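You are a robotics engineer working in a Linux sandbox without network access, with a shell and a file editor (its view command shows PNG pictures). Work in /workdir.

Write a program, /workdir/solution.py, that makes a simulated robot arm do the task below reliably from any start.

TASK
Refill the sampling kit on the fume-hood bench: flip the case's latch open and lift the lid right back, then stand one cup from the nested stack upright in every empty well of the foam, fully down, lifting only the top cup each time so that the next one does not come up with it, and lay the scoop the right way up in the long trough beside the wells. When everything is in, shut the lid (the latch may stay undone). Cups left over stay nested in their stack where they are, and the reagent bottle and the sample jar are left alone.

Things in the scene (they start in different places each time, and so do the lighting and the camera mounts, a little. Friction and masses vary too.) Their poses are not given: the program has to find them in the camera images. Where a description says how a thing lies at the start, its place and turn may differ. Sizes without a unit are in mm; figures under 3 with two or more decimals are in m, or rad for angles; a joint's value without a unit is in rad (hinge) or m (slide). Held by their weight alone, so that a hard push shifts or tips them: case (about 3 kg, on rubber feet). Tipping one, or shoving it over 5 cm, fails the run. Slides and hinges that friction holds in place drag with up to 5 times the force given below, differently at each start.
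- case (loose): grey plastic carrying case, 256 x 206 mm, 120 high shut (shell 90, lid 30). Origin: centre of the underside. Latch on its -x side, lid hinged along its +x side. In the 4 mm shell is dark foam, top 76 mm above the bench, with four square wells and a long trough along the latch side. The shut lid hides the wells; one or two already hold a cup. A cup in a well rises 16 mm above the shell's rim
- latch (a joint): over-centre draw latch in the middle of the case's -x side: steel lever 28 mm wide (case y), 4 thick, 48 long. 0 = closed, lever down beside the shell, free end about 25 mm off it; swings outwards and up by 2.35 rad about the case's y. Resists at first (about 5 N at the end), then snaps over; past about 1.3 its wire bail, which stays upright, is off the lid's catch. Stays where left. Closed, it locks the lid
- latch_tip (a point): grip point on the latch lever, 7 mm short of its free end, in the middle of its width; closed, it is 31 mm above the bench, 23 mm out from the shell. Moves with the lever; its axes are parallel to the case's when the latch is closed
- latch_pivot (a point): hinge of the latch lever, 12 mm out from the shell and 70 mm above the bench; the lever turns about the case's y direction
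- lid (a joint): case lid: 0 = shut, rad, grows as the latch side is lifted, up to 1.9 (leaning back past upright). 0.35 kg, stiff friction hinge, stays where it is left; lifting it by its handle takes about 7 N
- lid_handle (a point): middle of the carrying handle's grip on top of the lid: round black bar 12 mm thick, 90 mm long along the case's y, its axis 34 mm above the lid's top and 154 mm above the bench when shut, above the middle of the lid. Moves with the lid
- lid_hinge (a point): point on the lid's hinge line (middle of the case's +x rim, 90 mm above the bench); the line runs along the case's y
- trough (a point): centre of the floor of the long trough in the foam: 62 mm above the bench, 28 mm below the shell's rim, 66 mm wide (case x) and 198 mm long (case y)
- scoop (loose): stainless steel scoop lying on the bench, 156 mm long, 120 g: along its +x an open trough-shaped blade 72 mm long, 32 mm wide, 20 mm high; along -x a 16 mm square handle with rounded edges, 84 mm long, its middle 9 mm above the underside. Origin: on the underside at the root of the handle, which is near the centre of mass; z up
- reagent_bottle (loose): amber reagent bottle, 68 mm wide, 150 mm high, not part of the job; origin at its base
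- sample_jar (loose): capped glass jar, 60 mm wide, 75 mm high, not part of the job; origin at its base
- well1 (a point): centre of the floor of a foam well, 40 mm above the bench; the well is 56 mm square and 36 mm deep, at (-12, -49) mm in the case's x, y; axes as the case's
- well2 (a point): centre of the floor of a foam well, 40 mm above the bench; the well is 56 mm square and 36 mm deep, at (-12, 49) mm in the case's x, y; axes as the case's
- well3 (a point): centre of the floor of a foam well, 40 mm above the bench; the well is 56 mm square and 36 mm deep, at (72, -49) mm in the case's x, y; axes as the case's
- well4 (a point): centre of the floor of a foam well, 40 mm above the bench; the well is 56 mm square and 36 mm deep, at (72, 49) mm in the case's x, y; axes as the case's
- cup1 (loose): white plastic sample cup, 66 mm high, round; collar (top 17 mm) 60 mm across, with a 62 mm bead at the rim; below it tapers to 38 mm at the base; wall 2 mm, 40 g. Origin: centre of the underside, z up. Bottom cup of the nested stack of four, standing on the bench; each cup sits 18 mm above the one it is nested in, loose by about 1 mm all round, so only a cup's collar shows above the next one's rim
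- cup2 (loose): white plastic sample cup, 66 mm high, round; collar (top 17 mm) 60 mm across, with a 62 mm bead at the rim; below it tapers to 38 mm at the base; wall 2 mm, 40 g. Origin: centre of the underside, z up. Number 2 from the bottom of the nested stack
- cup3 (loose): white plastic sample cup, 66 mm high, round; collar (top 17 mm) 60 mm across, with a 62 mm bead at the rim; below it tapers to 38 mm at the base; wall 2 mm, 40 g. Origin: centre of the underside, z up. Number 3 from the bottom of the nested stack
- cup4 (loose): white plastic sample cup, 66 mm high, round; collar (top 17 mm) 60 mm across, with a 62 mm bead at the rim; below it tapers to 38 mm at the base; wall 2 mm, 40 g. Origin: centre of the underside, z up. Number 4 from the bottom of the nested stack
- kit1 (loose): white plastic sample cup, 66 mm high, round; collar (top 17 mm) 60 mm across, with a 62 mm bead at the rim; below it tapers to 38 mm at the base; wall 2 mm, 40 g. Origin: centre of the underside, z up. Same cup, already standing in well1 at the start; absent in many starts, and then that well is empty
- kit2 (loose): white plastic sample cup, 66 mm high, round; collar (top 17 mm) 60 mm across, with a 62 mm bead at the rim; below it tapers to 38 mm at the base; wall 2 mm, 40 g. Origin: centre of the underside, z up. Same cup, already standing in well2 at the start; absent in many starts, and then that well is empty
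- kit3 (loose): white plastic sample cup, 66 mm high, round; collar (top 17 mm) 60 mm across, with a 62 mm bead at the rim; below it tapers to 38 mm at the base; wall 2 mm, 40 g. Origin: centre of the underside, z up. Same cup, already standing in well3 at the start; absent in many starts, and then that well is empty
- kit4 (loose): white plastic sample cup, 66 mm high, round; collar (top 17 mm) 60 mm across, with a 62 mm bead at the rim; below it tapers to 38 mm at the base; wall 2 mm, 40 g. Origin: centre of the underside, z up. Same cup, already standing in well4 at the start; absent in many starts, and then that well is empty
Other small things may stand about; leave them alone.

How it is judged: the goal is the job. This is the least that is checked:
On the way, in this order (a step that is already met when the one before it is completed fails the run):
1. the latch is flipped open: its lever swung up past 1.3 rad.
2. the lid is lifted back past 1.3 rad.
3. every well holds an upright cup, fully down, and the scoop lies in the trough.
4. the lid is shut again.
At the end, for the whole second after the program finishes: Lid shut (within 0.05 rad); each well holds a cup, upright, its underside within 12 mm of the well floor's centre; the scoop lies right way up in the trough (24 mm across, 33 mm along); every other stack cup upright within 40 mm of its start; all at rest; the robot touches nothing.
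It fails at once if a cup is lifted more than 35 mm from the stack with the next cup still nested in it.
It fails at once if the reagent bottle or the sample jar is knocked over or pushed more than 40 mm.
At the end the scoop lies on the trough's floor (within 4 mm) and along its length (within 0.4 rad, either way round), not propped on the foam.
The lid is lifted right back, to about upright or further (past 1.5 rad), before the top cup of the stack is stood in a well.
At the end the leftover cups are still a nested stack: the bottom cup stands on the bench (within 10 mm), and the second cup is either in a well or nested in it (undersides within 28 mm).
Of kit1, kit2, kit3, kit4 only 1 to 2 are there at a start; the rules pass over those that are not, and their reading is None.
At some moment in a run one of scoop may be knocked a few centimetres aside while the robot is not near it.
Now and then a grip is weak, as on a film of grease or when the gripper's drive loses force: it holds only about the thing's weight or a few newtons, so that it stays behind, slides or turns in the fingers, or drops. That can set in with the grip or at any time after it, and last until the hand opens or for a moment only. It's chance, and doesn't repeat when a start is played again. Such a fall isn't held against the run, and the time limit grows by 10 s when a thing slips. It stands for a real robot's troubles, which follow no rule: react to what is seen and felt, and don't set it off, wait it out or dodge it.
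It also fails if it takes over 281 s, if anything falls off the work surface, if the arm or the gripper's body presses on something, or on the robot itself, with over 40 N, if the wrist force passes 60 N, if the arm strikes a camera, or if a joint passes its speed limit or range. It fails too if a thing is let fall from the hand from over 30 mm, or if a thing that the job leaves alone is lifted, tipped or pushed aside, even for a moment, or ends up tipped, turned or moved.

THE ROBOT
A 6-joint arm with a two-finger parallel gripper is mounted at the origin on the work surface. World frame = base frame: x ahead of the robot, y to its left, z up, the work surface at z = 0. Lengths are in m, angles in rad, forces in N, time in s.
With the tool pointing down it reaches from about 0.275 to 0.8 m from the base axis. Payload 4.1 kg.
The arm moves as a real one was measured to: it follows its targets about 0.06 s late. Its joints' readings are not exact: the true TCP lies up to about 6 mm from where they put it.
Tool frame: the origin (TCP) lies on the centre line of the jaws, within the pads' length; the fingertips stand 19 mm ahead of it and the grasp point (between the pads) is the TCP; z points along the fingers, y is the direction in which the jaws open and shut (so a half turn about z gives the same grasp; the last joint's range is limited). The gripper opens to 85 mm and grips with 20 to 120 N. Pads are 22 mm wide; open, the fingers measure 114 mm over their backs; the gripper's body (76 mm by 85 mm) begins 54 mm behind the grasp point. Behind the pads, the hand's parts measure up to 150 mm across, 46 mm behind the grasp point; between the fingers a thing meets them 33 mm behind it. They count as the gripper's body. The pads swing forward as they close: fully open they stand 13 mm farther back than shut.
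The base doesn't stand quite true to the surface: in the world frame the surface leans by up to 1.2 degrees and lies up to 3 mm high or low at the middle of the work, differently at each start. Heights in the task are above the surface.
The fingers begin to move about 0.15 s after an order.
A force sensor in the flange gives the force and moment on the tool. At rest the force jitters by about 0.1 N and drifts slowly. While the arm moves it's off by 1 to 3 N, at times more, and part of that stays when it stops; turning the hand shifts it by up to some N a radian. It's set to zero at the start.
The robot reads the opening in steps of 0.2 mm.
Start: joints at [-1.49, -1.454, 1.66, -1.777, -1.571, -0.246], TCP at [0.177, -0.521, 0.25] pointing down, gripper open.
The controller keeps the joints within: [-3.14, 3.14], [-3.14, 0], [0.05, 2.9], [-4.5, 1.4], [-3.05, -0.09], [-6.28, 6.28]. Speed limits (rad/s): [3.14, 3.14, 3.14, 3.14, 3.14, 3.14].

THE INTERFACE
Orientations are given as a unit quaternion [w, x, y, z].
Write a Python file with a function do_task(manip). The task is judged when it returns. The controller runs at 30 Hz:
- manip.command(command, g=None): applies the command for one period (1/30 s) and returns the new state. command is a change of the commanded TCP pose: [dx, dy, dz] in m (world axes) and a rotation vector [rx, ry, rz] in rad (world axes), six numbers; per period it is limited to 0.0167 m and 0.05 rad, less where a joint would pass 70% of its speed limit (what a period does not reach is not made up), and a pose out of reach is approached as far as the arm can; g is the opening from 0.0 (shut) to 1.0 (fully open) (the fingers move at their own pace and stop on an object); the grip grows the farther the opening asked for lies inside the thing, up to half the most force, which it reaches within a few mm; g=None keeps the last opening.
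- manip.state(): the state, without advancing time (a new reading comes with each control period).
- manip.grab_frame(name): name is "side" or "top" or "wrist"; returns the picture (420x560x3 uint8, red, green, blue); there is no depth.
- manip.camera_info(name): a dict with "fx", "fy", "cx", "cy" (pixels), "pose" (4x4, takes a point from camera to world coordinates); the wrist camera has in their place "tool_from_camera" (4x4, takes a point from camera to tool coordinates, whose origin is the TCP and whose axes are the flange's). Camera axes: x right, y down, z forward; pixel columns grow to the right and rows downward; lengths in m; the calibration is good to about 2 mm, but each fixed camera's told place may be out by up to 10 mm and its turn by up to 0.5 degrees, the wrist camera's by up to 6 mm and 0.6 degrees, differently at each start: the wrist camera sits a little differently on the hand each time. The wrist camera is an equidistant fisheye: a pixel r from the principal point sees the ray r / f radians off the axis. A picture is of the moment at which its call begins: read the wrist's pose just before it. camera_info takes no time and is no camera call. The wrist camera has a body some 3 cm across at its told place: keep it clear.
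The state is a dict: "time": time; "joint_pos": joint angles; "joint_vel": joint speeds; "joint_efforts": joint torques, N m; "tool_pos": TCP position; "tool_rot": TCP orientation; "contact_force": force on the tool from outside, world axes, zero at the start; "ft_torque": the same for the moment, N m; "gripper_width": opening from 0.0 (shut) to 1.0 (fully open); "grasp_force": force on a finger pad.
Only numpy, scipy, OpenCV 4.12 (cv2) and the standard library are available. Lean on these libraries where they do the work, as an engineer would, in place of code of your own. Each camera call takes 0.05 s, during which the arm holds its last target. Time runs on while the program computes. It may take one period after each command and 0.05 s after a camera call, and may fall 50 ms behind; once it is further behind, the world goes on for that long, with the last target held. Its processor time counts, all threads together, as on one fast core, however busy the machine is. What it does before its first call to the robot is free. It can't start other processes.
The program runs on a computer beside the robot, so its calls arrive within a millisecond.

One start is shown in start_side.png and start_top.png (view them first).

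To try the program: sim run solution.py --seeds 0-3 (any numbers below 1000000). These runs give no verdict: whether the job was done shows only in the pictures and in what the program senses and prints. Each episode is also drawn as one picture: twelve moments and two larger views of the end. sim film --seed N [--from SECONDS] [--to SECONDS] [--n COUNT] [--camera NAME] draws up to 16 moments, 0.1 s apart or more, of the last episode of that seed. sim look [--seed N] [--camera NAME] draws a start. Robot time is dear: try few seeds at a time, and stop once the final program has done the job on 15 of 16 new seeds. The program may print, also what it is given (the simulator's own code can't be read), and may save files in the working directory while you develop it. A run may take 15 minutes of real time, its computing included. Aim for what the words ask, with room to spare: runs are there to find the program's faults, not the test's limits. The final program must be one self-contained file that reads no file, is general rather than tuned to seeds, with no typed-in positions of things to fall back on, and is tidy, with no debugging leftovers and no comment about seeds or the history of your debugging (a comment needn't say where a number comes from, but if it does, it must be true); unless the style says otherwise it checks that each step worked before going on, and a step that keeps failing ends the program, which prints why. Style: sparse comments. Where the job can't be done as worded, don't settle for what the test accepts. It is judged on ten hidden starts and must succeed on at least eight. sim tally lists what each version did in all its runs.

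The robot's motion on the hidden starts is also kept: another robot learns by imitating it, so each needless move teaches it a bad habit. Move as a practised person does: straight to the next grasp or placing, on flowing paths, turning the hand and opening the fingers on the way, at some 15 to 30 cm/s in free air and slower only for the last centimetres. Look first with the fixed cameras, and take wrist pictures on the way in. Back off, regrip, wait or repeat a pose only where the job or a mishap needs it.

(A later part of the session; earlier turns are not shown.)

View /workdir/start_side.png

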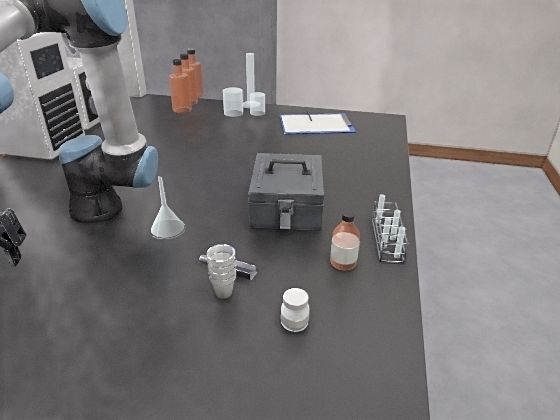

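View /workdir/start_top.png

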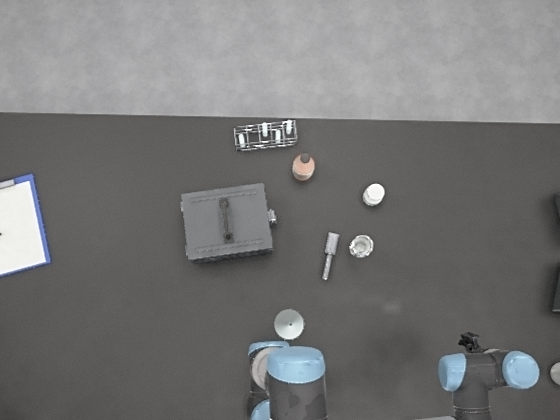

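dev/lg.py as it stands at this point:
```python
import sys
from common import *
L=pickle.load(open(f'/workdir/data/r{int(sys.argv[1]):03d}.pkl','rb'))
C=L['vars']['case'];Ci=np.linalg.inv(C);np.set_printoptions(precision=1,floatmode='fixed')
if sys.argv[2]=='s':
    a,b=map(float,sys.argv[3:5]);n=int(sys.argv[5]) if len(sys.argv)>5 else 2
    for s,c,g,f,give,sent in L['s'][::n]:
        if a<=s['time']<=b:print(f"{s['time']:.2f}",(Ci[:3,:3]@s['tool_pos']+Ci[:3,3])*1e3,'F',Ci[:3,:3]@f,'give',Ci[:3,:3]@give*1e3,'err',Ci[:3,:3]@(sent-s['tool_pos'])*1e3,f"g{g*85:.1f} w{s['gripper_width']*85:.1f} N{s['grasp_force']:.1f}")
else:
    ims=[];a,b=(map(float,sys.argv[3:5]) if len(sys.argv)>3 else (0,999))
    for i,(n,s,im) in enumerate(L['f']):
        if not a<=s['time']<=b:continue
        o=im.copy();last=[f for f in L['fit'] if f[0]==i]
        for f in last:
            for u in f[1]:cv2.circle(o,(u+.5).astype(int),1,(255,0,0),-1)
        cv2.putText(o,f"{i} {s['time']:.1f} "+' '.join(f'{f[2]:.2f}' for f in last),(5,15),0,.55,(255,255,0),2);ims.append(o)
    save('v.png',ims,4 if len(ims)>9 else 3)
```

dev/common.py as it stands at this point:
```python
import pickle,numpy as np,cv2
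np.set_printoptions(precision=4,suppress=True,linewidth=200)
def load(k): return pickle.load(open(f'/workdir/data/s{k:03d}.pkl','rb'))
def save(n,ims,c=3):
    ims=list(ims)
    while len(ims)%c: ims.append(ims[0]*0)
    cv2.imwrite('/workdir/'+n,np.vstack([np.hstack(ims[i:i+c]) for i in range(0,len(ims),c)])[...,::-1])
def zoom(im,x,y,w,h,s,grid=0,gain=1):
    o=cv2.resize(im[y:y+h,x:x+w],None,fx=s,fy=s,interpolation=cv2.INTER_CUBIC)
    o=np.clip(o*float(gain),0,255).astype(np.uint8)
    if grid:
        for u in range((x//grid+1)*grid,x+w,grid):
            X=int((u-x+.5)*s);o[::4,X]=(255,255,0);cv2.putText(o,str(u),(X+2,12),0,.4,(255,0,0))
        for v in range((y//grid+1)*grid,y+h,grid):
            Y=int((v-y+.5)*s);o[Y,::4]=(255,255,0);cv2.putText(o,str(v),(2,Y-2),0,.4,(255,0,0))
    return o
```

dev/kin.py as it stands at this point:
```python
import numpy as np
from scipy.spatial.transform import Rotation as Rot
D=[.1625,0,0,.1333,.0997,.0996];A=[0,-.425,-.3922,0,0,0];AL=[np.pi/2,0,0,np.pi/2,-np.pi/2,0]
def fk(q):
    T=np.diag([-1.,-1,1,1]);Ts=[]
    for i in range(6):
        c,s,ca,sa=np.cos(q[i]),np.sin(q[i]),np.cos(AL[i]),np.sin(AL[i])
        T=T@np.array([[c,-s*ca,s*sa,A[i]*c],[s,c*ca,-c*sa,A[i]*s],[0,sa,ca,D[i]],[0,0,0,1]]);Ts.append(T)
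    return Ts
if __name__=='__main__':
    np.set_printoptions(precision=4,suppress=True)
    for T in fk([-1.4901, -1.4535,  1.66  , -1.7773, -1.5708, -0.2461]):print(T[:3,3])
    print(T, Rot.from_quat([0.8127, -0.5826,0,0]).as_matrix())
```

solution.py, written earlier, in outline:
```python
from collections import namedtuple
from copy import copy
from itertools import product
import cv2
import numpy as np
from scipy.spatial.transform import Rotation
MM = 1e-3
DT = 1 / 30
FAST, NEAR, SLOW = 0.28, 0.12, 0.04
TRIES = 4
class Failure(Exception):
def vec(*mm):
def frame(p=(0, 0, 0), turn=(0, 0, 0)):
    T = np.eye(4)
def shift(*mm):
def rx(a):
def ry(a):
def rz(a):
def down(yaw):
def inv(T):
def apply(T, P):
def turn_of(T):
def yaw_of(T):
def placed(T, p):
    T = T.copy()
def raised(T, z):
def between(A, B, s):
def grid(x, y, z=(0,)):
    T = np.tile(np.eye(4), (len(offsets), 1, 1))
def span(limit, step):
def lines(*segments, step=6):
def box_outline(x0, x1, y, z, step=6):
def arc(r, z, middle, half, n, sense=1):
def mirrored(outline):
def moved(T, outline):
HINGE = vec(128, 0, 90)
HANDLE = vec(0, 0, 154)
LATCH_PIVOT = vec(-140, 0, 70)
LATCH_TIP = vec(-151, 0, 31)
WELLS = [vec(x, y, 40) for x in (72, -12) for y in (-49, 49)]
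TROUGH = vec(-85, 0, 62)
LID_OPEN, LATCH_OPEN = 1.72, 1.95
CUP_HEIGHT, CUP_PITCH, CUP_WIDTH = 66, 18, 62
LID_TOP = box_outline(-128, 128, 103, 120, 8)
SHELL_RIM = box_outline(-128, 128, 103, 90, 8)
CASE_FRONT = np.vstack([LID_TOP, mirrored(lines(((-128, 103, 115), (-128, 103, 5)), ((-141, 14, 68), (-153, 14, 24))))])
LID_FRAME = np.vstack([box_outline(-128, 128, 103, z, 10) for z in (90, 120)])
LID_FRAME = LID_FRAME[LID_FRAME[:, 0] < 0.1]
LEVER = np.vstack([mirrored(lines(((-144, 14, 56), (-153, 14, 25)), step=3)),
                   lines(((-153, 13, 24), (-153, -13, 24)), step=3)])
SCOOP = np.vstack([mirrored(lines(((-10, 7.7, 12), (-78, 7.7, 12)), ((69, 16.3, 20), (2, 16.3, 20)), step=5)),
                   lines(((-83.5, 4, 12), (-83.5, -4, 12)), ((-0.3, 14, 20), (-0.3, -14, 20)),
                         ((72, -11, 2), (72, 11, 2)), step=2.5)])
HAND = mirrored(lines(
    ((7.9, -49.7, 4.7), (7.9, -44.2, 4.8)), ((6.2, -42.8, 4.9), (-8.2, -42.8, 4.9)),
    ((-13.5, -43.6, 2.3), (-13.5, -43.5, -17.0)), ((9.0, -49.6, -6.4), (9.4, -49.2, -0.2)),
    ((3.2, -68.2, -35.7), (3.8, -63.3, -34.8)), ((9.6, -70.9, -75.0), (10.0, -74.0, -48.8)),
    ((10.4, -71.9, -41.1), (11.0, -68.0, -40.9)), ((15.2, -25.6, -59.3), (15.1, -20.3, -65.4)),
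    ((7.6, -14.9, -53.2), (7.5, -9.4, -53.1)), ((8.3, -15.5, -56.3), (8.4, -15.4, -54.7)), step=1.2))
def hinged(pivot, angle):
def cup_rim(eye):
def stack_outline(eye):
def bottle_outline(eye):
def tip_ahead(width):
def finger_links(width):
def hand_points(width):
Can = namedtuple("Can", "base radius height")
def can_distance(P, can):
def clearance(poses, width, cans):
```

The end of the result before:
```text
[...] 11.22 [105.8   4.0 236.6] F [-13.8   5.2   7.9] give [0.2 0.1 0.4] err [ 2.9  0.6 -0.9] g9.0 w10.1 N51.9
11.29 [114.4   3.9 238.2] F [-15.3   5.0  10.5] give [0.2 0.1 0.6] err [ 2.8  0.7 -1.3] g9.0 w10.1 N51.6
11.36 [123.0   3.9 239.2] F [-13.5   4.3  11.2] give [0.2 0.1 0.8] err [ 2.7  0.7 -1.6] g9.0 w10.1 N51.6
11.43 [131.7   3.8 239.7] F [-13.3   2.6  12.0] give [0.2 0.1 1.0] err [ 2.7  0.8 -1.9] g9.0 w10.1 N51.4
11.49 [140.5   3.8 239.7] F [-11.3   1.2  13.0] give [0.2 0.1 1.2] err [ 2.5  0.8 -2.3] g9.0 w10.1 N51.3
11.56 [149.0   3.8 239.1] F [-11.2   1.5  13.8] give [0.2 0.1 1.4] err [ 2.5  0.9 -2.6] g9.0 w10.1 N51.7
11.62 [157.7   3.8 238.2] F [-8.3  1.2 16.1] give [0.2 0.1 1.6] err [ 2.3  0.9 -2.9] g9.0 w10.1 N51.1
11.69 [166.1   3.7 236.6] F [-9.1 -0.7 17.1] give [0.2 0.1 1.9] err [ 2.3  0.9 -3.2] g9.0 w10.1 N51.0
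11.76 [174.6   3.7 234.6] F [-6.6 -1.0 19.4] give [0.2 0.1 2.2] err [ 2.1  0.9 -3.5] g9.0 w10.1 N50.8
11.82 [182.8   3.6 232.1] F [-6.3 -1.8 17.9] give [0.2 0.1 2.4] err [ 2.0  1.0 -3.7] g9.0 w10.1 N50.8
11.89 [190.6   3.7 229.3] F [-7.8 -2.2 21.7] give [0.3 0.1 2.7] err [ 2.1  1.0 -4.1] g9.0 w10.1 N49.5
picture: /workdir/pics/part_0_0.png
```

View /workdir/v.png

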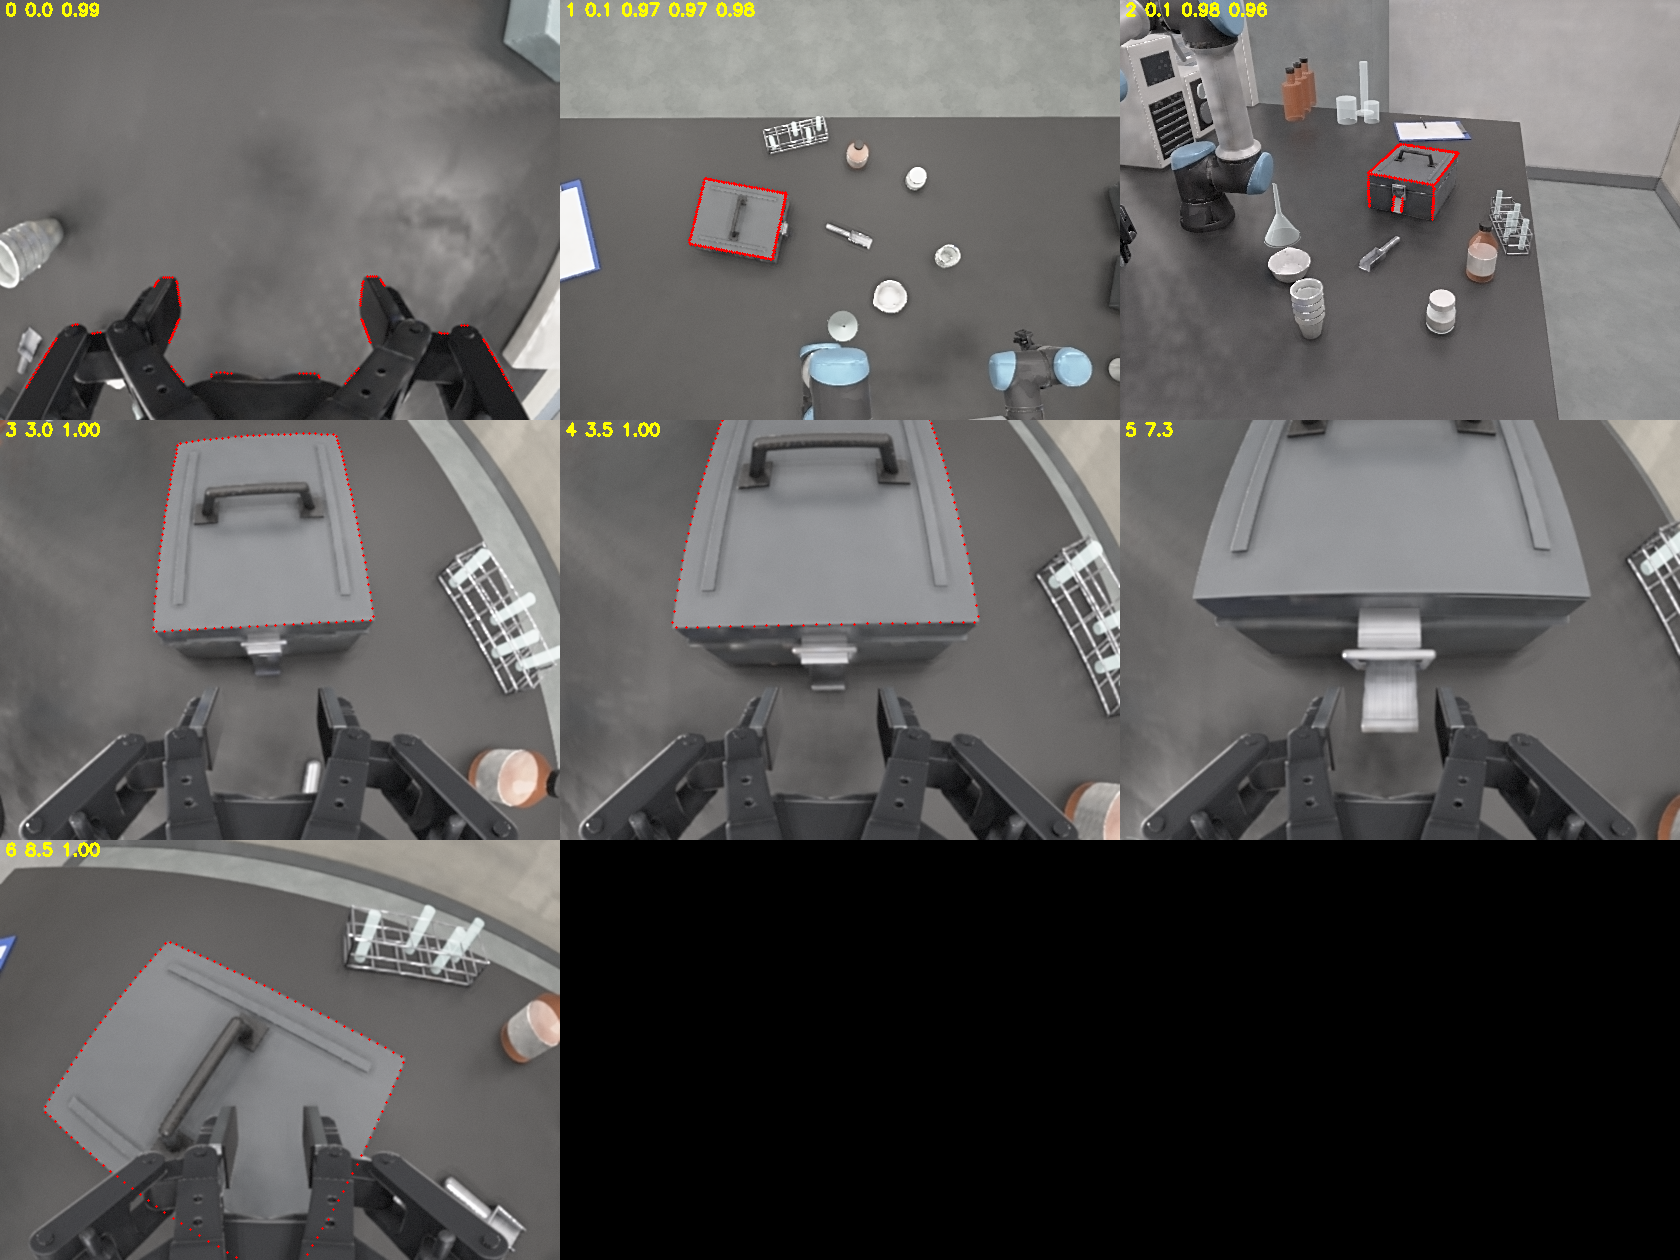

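```bash
cd /workdir; sim film --seed 0 --from 11.2 --to 12 --n 4; sim film --seed 0 --from 11.2 --to 12 --n 4 --camera wrist; sim film --seed 0 --from 11.2 --to 12 --n 4 --camera top; cd dev; python3 lg.py 0 s 11.8 12 1; python3 -c "
from common import *
L=pickle.load(open('/workdir/data/r000.pkl','rb'))
for s in L['s'][-12:]:print(s[0]['joint_pos'],s[0]['joint_vel'],s[0]['ft_torque'])"; ls -t ../pics | head -4
```

View /workdir/pics/film_26_0.png

```text
picture: /workdir/pics/part_1_0.png
picture: /workdir/pics/part_2_0.png
picture: /workdir/pics/part_3_0.png
11.82 [182.8   3.6 232.1] F [-6.3 -1.8 17.9] give [0.2 0.1 2.4] err [ 2.0  1.0 -3.7] g9.0 w10.1 N50.8
11.86 [186.8   3.6 230.7] F [-6.3 -1.5 18.7] give [0.3 0.1 2.5] err [ 2.0  1.0 -3.8] g9.0 w10.1 N50.4
11.89 [190.6   3.7 229.3] F [-7.8 -2.2 21.7] give [0.3 0.1 2.7] err [ 2.1  1.0 -4.1] g9.0 w10.1 N49.5
11.93 [194.1   3.6 227.9] F [-30.3  -2.8  13.7] give [0.3 0.1 2.7] err [ 2.4  1.1 -4.4] g9.0 w10.1 N49.5
[ 0.7152 -0.9504  1.2643 -1.8877 -2.5453  0.6097] [ 0.1804  0.4448 -0.6985  0.8843 -0.3295  0.312 ] [-3.4197 -0.5695 -1.9353]
[ 0.7212 -0.9355  1.2408 -1.8566 -2.5566  0.6205] [ 0.1762  0.4519 -0.7118  0.943  -0.3289  0.3258] [-3.0971 -0.731  -1.6785]
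[ 0.727  -0.9203  1.217  -1.8248 -2.5675  0.6316] [ 0.1686  0.4593 -0.7182  0.9643 -0.3254  0.336 ] [-3.2442 -0.8482 -1.5957]
[ 0.7326 -0.9048  1.193  -1.7924 -2.5785  0.6431] [ 0.1669  0.4671 -0.7272  0.9774 -0.3215  0.3475] [-3.3591 -0.9361 -1.5497]
[ 0.738  -0.8891  1.1686 -1.7593 -2.589   0.6549] [ 0.1629  0.4746 -0.738   0.9973 -0.3157  0.3572] [-3.4905 -1.0065 -1.5065]
[ 0.7434 -0.8731  1.1439 -1.726  -2.5996  0.6673] [ 0.1638  0.477  -0.7514  0.997  -0.3011  0.3726] [-3.1922 -1.322  -1.0457]
[ 0.7487 -0.8568  1.1187 -1.6921 -2.6096  0.68  ] [ 0.1544  0.4931 -0.7616  1.0295 -0.2981  0.3846] [-3.2175 -1.3376 -0.8882]
[ 0.7537 -0.8401  1.0931 -1.6573 -2.6195  0.6931] [ 0.1476  0.5042 -0.7721  1.0479 -0.2929  0.396 ] [-3.3195 -1.3938 -0.8356]
[ 0.7587 -0.8232  1.067  -1.622  -2.6294  0.7067] [ 0.145   0.5126 -0.7854  1.0671 -0.2903  0.408 ] [-3.4415 -1.4652 -0.7801]
[ 0.7634 -0.8059  1.0405 -1.586  -2.6389  0.7207] [ 0.141   0.5129 -0.804   1.0946 -0.282   0.4241] [-4.0104 -1.923  -0.9418]
[ 0.7679 -0.7887  1.0136 -1.5486 -2.648   0.7352] [ 0.122   0.5098 -0.8102  1.0964 -0.242   0.4326] [-5.2027 -0.4394 -4.5561]
[ 0.772  -0.7715  0.9867 -1.511  -2.657   0.7496] [ 0.1134  0.5086 -0.7924  1.1265 -0.2747  0.424 ] [-8.5121 -0.7598 -8.0319]
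part_3_0.png
part_2_0.png
part_1_0.png
part_0_0.png
```

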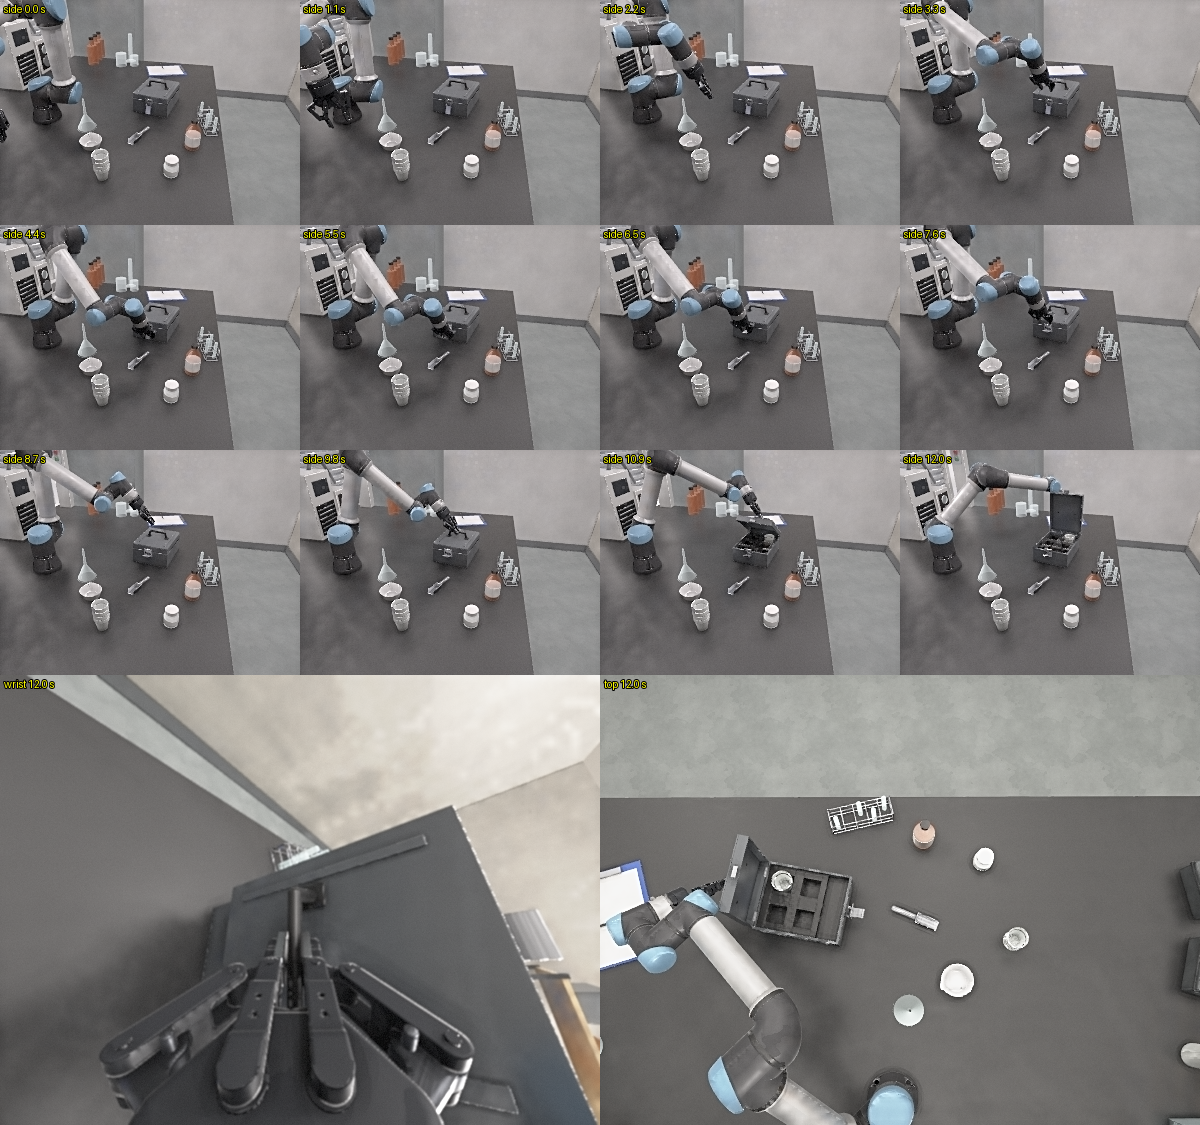

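View /workdir/pics/part_2_0.png

```bash
cd /workdir/dev; python3 -c "
import sys;sys.path.insert(0,'..')
from common import *
from solution import *
from kin import fk
L=pickle.load(open('/workdir/data/r000.pkl','rb'));C=L['vars']['case']
s=L['s'][-2][0];Ts=fk(s['joint_pos']);T=Ts[-1]@rz(-np.pi/2)@shift(0,0,154.3);print(T[:3,3],s['tool_pos'])
P=apply(T,hand_points(10))[:-60]
w=Ts[2][:3,3];n=Ts[2][:3,2];e=Ts[1][:3,3]
d=P-w;al=d@n;r=np.linalg.norm(d-np.outer(al,n),axis=1);i=np.argsort(r)[:5];print('wrist1',r[i],al[i],hand_points(10)[i])
u=(e-w)/np.linalg.norm(e-w);al=np.clip(d@u,0,1);print('forearm',np.linalg.norm(d-np.outer(al,u),axis=1).min())
b=apply(inv(C),apply(T,vec(0,0,7)))-HINGE;a=np.arctan2(b[2],-b[0])-np.arctan2(64,128);print(a,np.hypot(b[0],b[2]))
Q=apply(inv(C@hinged(HINGE,a)),P);i=np.argsort(Q[:,2])[:5];print(Q[i],hand_points(10)[i])
im=cv2.imread('../pics/film_26_0.png')[...,::-1].copy();save('v.png',[zoom(im,600,830,240,180,5)],1)
"
```

View /workdir/v.png

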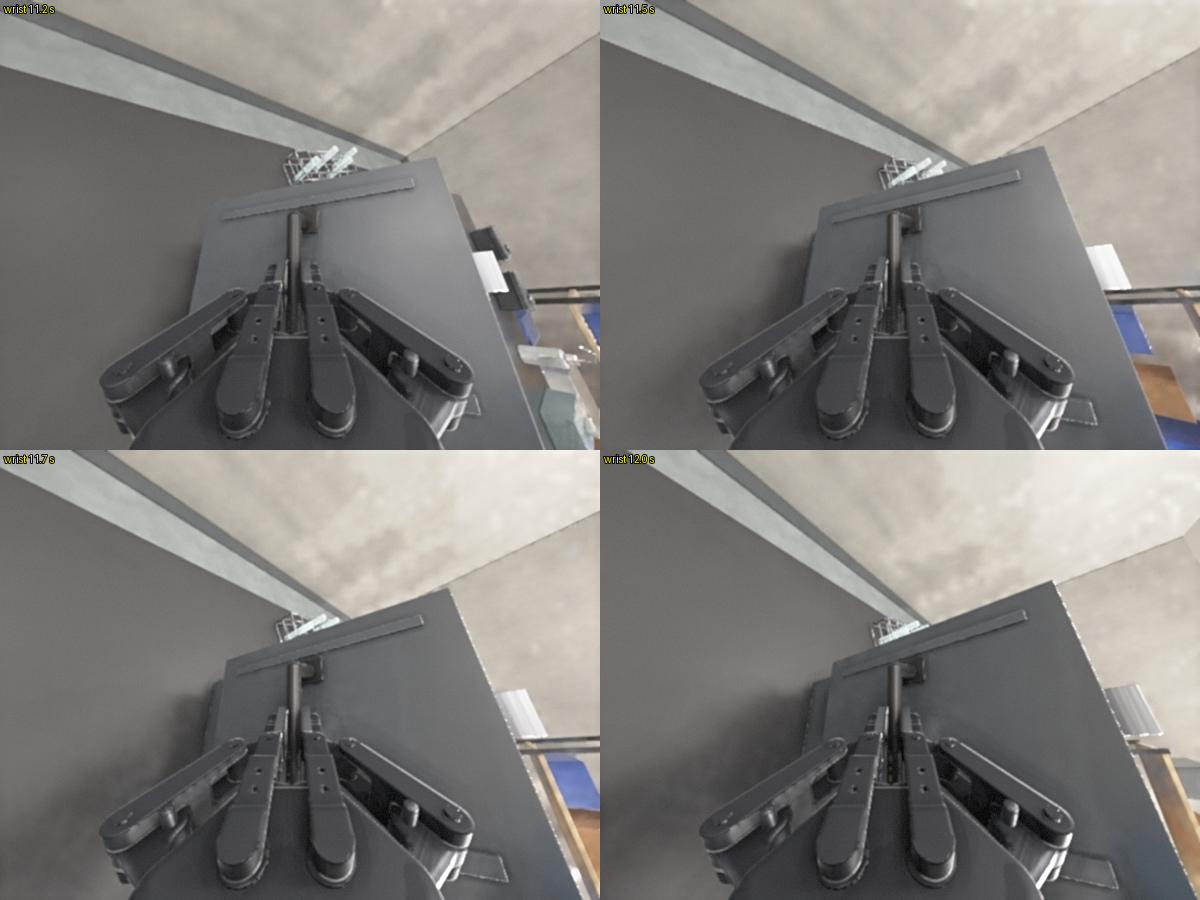

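```text
[0.6016 0.4554 0.2355] [0.6014 0.4556 0.2357]
wrist1 [0.0607 0.061  0.0614 0.0622 0.063 ] [0.1061 0.1381 0.0841 0.1281 0.116 ] [[-0.019   0.0372 -0.231 ]
 [-0.0329  0.0215 -0.256 ]
 [-0.019   0.0372 -0.206 ]
 [-0.019   0.0372 -0.256 ]
 [-0.0329  0.0215 -0.231 ]]
forearm 0.07764710362612927
1.5112294227353997 0.14778551737945803
[[-0.006  -0.0006  0.1352]
 [-0.0148 -0.0007  0.1367]
 [ 0.0007 -0.0006  0.1396]
 [-0.0094  0.0046  0.1403]
 [-0.0102  0.0059  0.1416]] [[-0.011   0.013   0.0193]
 [-0.007   0.0195  0.0148]
 [-0.011   0.005   0.0193]
 [-0.011   0.013   0.0113]
 [-0.011   0.013   0.0093]]
```

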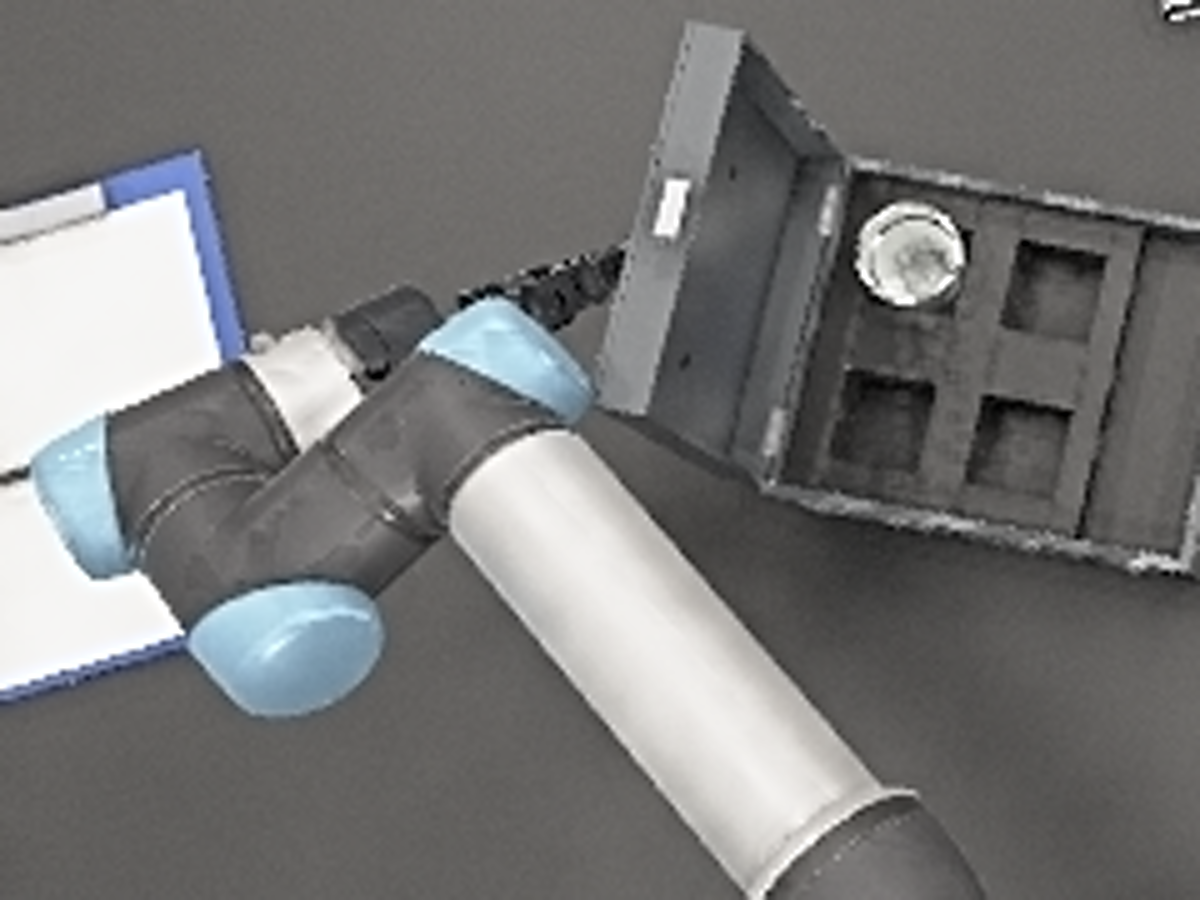

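```bash
cd /workdir/dev; cat > t4.py <<'E'
import sys;sys.path.insert(0,'..')
from common import *
from solution import *
def links(T):
    wrist = T[:3, 3] - 0.254 * T[:3, 2]
    pan = np.arctan2(wrist[1], wrist[0]) - np.arcsin(min(1, 0.134 / np.hypot(*wrist[:2])))
    side = np.array([-np.sin(pan), np.cos(pan), 0])
    out = np.cross(T[:3, 2], side);s5=np.linalg.norm(out);out/=s5
    w=wrist-.134*side-.1*out;sh=np.array([0,0,.163]);d=w-sh;L=np.linalg.norm(d);d/=L
    along=(L*L+.425**2-.392**2)/(2*L);e=sh+d*along+np.cross(d,side)*np.sqrt(max(0,.425**2-along**2))
    return L/.817,np.vstack([np.linspace(e,w,10),np.linspace(w-.02*side,w+.134*side,5),wrist]),s5
def lidd(P,C,a):
    Q=apply(inv(C@hinged(HINGE,a)),P);d=abs(Q-vec(0,0,105))-vec(128,103,15)
    return (np.linalg.norm(np.maximum(d,0),axis=1)+np.minimum(d.max(1),0)).min()
def G(C,a,lean,k):return C@frame(apply(hinged(HINGE,a),HANDLE))@ry(a*k)@rx(-lean)@down(-np.pi/2)@shift(0,0,-7)
if __name__=='__main__':
  C=frame((.583,.276,.007))@rz(1.385);print('hit',lidd(links(G(C,1.53,.7,.61))[1],C,1.53))
  H=hand_points(30)
  for x,y,yaw in[(.583,.276,1.385),(.55,.316,1.47),(.6,.33,1.35),(.66,.2,1.35),(.66,.3,1.4),(.6,.2,1.55),(.41,.25,1.75),(.6,.05,1.4)]:
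    C=frame((x,y,0))@rz(yaw);print(x,y,yaw)
    for k in(.55,.62,.7,.8,.9,1):
        o=[]
        for lean in(0,.2,.4,.55,.7,.85,1.0):
            r=[(links(G(C,a,lean,k)@shift(0,0,-20))[0],lidd(links(G(C,a,lean,k))[1],C,a)-.05,lidd(apply(G(C,a,lean,k),H),C,a),links(G(C,a,lean,k))[2]) for a in(0,.6,1.0,1.3,1.5,1.68)];r=np.array(r)
            o.append(f"{r[:,0].max():.2f}/{r[:,1].min()*1e3:4.0f}/{r[:,2].min()*1e3:2.0f}/{r[:,3].min():.1f}")
        print('  ',k,'  '.join(o))
E
python3 t4.py
```

```text
hit 0.03690465864302034
0.583 0.276 1.385
   0.55 1.14/  -8/ 9/0.8  1.09/ -10/ 8/0.8  1.03/ -18/ 7/0.7  0.98/  -3/ 7/0.6  0.92/ -29/ 7/0.5  0.86/ -29/ 7/0.4  0.81/  -9/ 7/0.3
   0.62 1.16/ -28/11/0.8  1.11/ -32/ 9/0.7  1.05/ -29/ 8/0.6  1.00/ -13/ 8/0.5  0.94/ -17/ 8/0.4  0.88/ -30/ 8/0.3  0.82/  -9/ 8/0.3
   0.7 1.18/ -45/13/0.8  1.14/ -50/11/0.7  1.08/ -41/10/0.6  1.03/ -24/ 9/0.5  0.97/ -13/ 9/0.4  0.90/ -25/ 9/0.3  0.83/  -9/ 9/0.2
   0.8 1.21/ -56/16/0.8  1.17/ -42/14/0.7  1.11/ -29/12/0.5  1.06/ -22/12/0.4  1.01/ -11/11/0.3  0.93/  -8/11/0.2  0.83/  -9/12/0.1
   0.9 1.23/ -58/19/0.8  1.19/ -48/17/0.7  1.14/ -28/15/0.5  1.10/ -15/15/0.4  1.05/  -7/14/0.3  0.99/  -1/14/0.2  0.88/ -10/15/0.0
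   1 1.25/ -49/22/0.8  1.21/ -42/21/0.7  1.17/ -26/19/0.5  1.13/ -12/18/0.4  1.09/  -4/18/0.3  1.06/   7/18/0.1  1.07/  -9/19/0.0
0.55 0.316 1.47
   0.55 1.12/  -9/ 9/0.8  1.07/ -12/ 8/0.8  1.01/  -9/ 7/0.7  0.96/  -1/ 7/0.6  0.91/ -29/ 7/0.5  0.85/ -29/ 7/0.4  0.80/  -9/ 7/0.3
   0.62 1.15/ -29/11/0.8  1.10/ -33/ 9/0.7  1.04/ -29/ 8/0.6  0.99/  -8/ 8/0.5  0.93/ -17/ 8/0.4  0.87/ -30/ 8/0.3  0.81/  -9/ 8/0.3
   0.7 1.17/ -45/13/0.8  1.12/ -49/11/0.7  1.06/ -41/10/0.6  1.01/ -23/ 9/0.5  0.96/ -12/ 9/0.4  0.89/ -25/ 9/0.3  0.81/  -9/ 9/0.2
   0.8 1.20/ -56/16/0.8  1.15/ -40/14/0.7  1.10/ -31/12/0.5  1.05/ -22/12/0.4  0.99/ -11/11/0.3  0.92/  -8/11/0.2  0.82/ -10/12/0.1
   0.9 1.22/ -55/19/0.8  1.18/ -50/17/0.7  1.13/ -26/15/0.5  1.09/ -16/15/0.4  1.04/  -7/14/0.3  0.98/  -1/14/0.2  0.86/ -10/15/0.0
   1 1.24/ -51/22/0.8  1.20/ -40/21/0.7  1.15/ -27/19/0.5  1.12/ -11/18/0.4  1.08/  -5/18/0.3  1.05/   6/18/0.1  1.05/  -9/19/0.0
0.6 0.33 1.35
   0.55 1.21/   0/ 9/0.9  1.16/  -7/ 8/0.8  1.11/ -17/ 7/0.7  1.06/ -21/ 7/0.6  1.01/ -20/ 7/0.5  0.95/ -39/ 7/0.4  0.89/ -17/ 7/0.3
   0.62 1.23/ -22/11/0.8  1.19/ -23/ 9/0.8  1.13/ -31/ 8/0.6  1.08/ -28/ 8/0.6  1.03/ -26/ 8/0.5  0.97/ -37/ 8/0.4  0.90/ -17/ 8/0.3
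   0.7 1.26/ -46/13/0.8  1.21/ -49/11/0.7  1.16/ -43/10/0.6  1.11/ -27/ 9/0.5  1.06/ -18/ 9/0.4  0.99/ -21/ 9/0.3  0.91/ -18/ 9/0.2
   0.8 1.28/ -52/16/0.8  1.24/ -54/14/0.7  1.19/ -36/12/0.6  1.15/ -31/12/0.5  1.09/ -16/11/0.4  1.03/  -7/11/0.2  0.94/ -21/12/0.1
   0.9 1.31/ -59/19/0.8  1.27/ -54/17/0.7  1.22/ -41/15/0.6  1.18/ -21/15/0.5  1.13/ -15/14/0.3  1.08/  -4/14/0.2  1.01/ -15/15/0.1
   1 1.32/ -60/22/0.8  1.29/ -59/21/0.7  1.24/ -30/19/0.6  1.21/ -25/18/0.4  1.17/ -10/18/0.3  1.13/  -3/18/0.2  1.11/  -9/19/0.1
0.66 0.2 1.35
   0.55 1.15/ -12/ 9/0.8  1.09/ -13/ 8/0.7  1.02/ -13/ 7/0.6  0.97/  -9/ 7/0.5  0.91/ -36/ 7/0.5  0.86/ -11/ 7/0.4  0.82/   3/ 7/0.4
   0.62 1.17/ -31/11/0.8  1.11/ -23/ 9/0.7  1.05/ -20/ 8/0.6  0.99/ -11/ 8/0.5  0.93/ -28/ 8/0.4  0.87/ -12/ 8/0.3  0.82/   2/ 8/0.3
   0.7 1.19/ -46/13/0.8  1.14/ -29/11/0.6  1.07/ -18/10/0.5  1.02/ -10/ 9/0.4  0.95/ -13/ 9/0.3  0.88/ -11/ 9/0.3  0.83/  -1/ 9/0.3
   0.8 1.22/ -45/16/0.7  1.17/ -38/14/0.6  1.11/ -16/12/0.5  1.05/  -2/12/0.4  0.98/   4/11/0.2  0.89/  -8/11/0.2  0.85/  -2/12/0.2
   0.9 1.24/ -53/19/0.7  1.20/ -21/17/0.6  1.14/ -12/15/0.4  1.10/   1/15/0.3  1.04/  11/14/0.2  0.96/  -1/14/0.1  0.91/  -5/15/0.1
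   1 1.26/ -39/22/0.7  1.22/ -30/21/0.6  1.17/  -4/19/0.4  1.14/   2/18/0.3  1.10/  12/18/0.2  1.10/   4/18/0.1  1.02/  -4/19/0.1
0.66 0.3 1.4
   0.55 1.21/  -3/ 9/0.8  1.16/ -12/ 8/0.7  1.10/ -13/ 7/0.6  1.04/ -17/ 7/0.6  0.99/ -39/ 7/0.5  0.93/ -19/ 7/0.4  0.89/  -2/ 7/0.4
   0.62 1.24/ -26/11/0.8  1.18/ -22/ 9/0.7  1.12/ -20/ 8/0.6  1.07/ -15/ 8/0.5  1.01/ -26/ 8/0.4  0.94/ -20/ 8/0.3  0.89/  -3/ 8/0.3
   0.7 1.26/ -47/13/0.8  1.21/ -35/11/0.7  1.15/ -25/10/0.5  1.09/ -19/ 9/0.4  1.03/  -8/ 9/0.3  0.96/ -19/ 9/0.3  0.90/  -4/ 9/0.2
   0.8 1.29/ -49/16/0.8  1.24/ -46/14/0.6  1.18/ -25/12/0.5  1.13/  -6/12/0.4  1.07/   0/11/0.3  0.98/ -13/11/0.2  0.91/  -5/12/0.1
   0.9 1.31/ -60/19/0.7  1.27/ -30/17/0.6  1.22/ -20/15/0.5  1.17/  -7/15/0.4  1.12/   5/14/0.2  1.05/  -1/14/0.1  0.94/  -6/15/0.1
   1 1.33/ -54/22/0.7  1.29/ -36/21/0.6  1.24/ -16/19/0.5  1.21/  -6/18/0.4  1.17/   8/18/0.2  1.15/   6/18/0.1  1.13/  -5/19/0.1
0.6 0.2 1.55
   0.55 1.02/ -20/ 9/0.8  0.96/  26/ 8/0.7  0.89/   7/ 7/0.6  0.83/ -26/ 7/0.5  0.77/ -16/ 7/0.5  0.72/   4/ 7/0.4  0.69/  14/ 7/0.5
   0.62 1.04/ -31/11/0.7  0.98/  11/ 9/0.6  0.91/  10/ 8/0.5  0.85/ -16/ 8/0.4  0.78/ -15/ 8/0.4  0.73/   3/ 8/0.4  0.70/  11/ 8/0.4
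   0.7 1.07/ -39/13/0.7  1.01/ -10/11/0.6  0.93/   7/10/0.5  0.87/   2/ 9/0.4  0.80/  -9/ 9/0.3  0.74/   4/ 9/0.3  0.72/   6/ 9/0.3
   0.8 1.09/ -36/16/0.7  1.04/ -15/14/0.5  0.97/   4/12/0.4  0.90/  12/12/0.3  0.82/   0/11/0.2  0.74/   7/11/0.2  0.74/   5/12/0.3
   0.9 1.12/ -25/19/0.6  1.07/  -8/17/0.5  1.01/   6/15/0.4  0.96/  12/15/0.2  0.89/  13/14/0.1  0.77/   7/14/0.1  0.79/  -0/15/0.2
   1 1.14/ -26/22/0.6  1.10/  -5/21/0.5  1.05/  10/19/0.3  1.01/  20/18/0.2  0.99/  21/18/0.1  0.97/   7/18/0.1  0.85/   0/19/0.2
0.41 0.25 1.75
   0.55 0.88/  59/ 9/0.8  0.83/  48/ 8/0.7  0.77/  21/ 7/0.6  0.71/  -9/ 7/0.5  0.65/ -38/ 7/0.5  0.59/ -13/ 7/0.4  0.55/   1/ 7/0.4
   0.62 0.90/  47/11/0.8  0.85/  45/ 9/0.7  0.79/  29/ 8/0.6  0.73/   2/ 8/0.5  0.67/ -29/ 8/0.4  0.60/ -14/ 8/0.3  0.55/   0/ 8/0.3
   0.7 0.93/  30/13/0.7  0.87/  35/11/0.6  0.81/  27/10/0.5  0.76/  12/ 9/0.4  0.69/ -11/ 9/0.3  0.62/ -14/ 9/0.3  0.56/  -2/ 9/0.2
   0.8 0.95/   0/16/0.7  0.90/  16/14/0.6  0.84/  20/12/0.5  0.79/  16/12/0.4  0.73/   6/11/0.3  0.64/ -12/11/0.2  0.57/  -4/12/0.2
   0.9 0.97/ -37/19/0.7  0.93/ -11/17/0.6  0.88/   5/15/0.5  0.83/  13/15/0.3  0.78/  15/14/0.2  0.71/  -2/14/0.1  0.61/  -5/15/0.1
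   1 0.99/ -44/22/0.7  0.95/ -37/21/0.6  0.90/ -13/19/0.4  0.87/   1/18/0.3  0.83/   5/18/0.2  0.81/   5/18/0.1  0.77/  -5/19/0.1
0.6 0.05 1.4
   0.55 0.96/  37/ 9/0.8  0.89/  34/ 8/0.7  0.82/   0/ 7/0.6  0.76/ -28/ 7/0.5  0.70/  -8/ 7/0.5  0.66/  11/ 7/0.5  0.63/  20/ 7/0.5
   0.62 0.98/  19/11/0.7  0.91/  28/ 9/0.6  0.84/   8/ 8/0.5  0.77/ -18/ 8/0.4  0.71/  -7/ 8/0.4  0.66/   9/ 8/0.4  0.64/  15/ 8/0.4
   0.7 1.00/  -9/13/0.7  0.94/  17/11/0.6  0.86/  18/10/0.4  0.79/  -2/ 9/0.3  0.72/  -2/ 9/0.3  0.67/   9/ 9/0.3  0.65/  10/ 9/0.4
   0.8 1.03/ -25/16/0.6  0.97/   3/14/0.5  0.89/  19/12/0.4  0.82/  17/12/0.2  0.73/   5/11/0.2  0.68/  11/11/0.2  0.68/   8/12/0.3
   0.9 1.05/ -14/19/0.6  1.00/  -1/17/0.5  0.94/  15/15/0.3  0.88/  23/15/0.2  0.79/  11/14/0.1  0.74/   9/14/0.1  0.72/   3/15/0.3
   1 1.07/ -17/22/0.6  1.03/   7/21/0.5  0.98/  15/19/0.3  0.95/  22/18/0.2  0.94/  17/18/0.1  0.87/   9/18/0.1  0.77/   0/19/0.3
```

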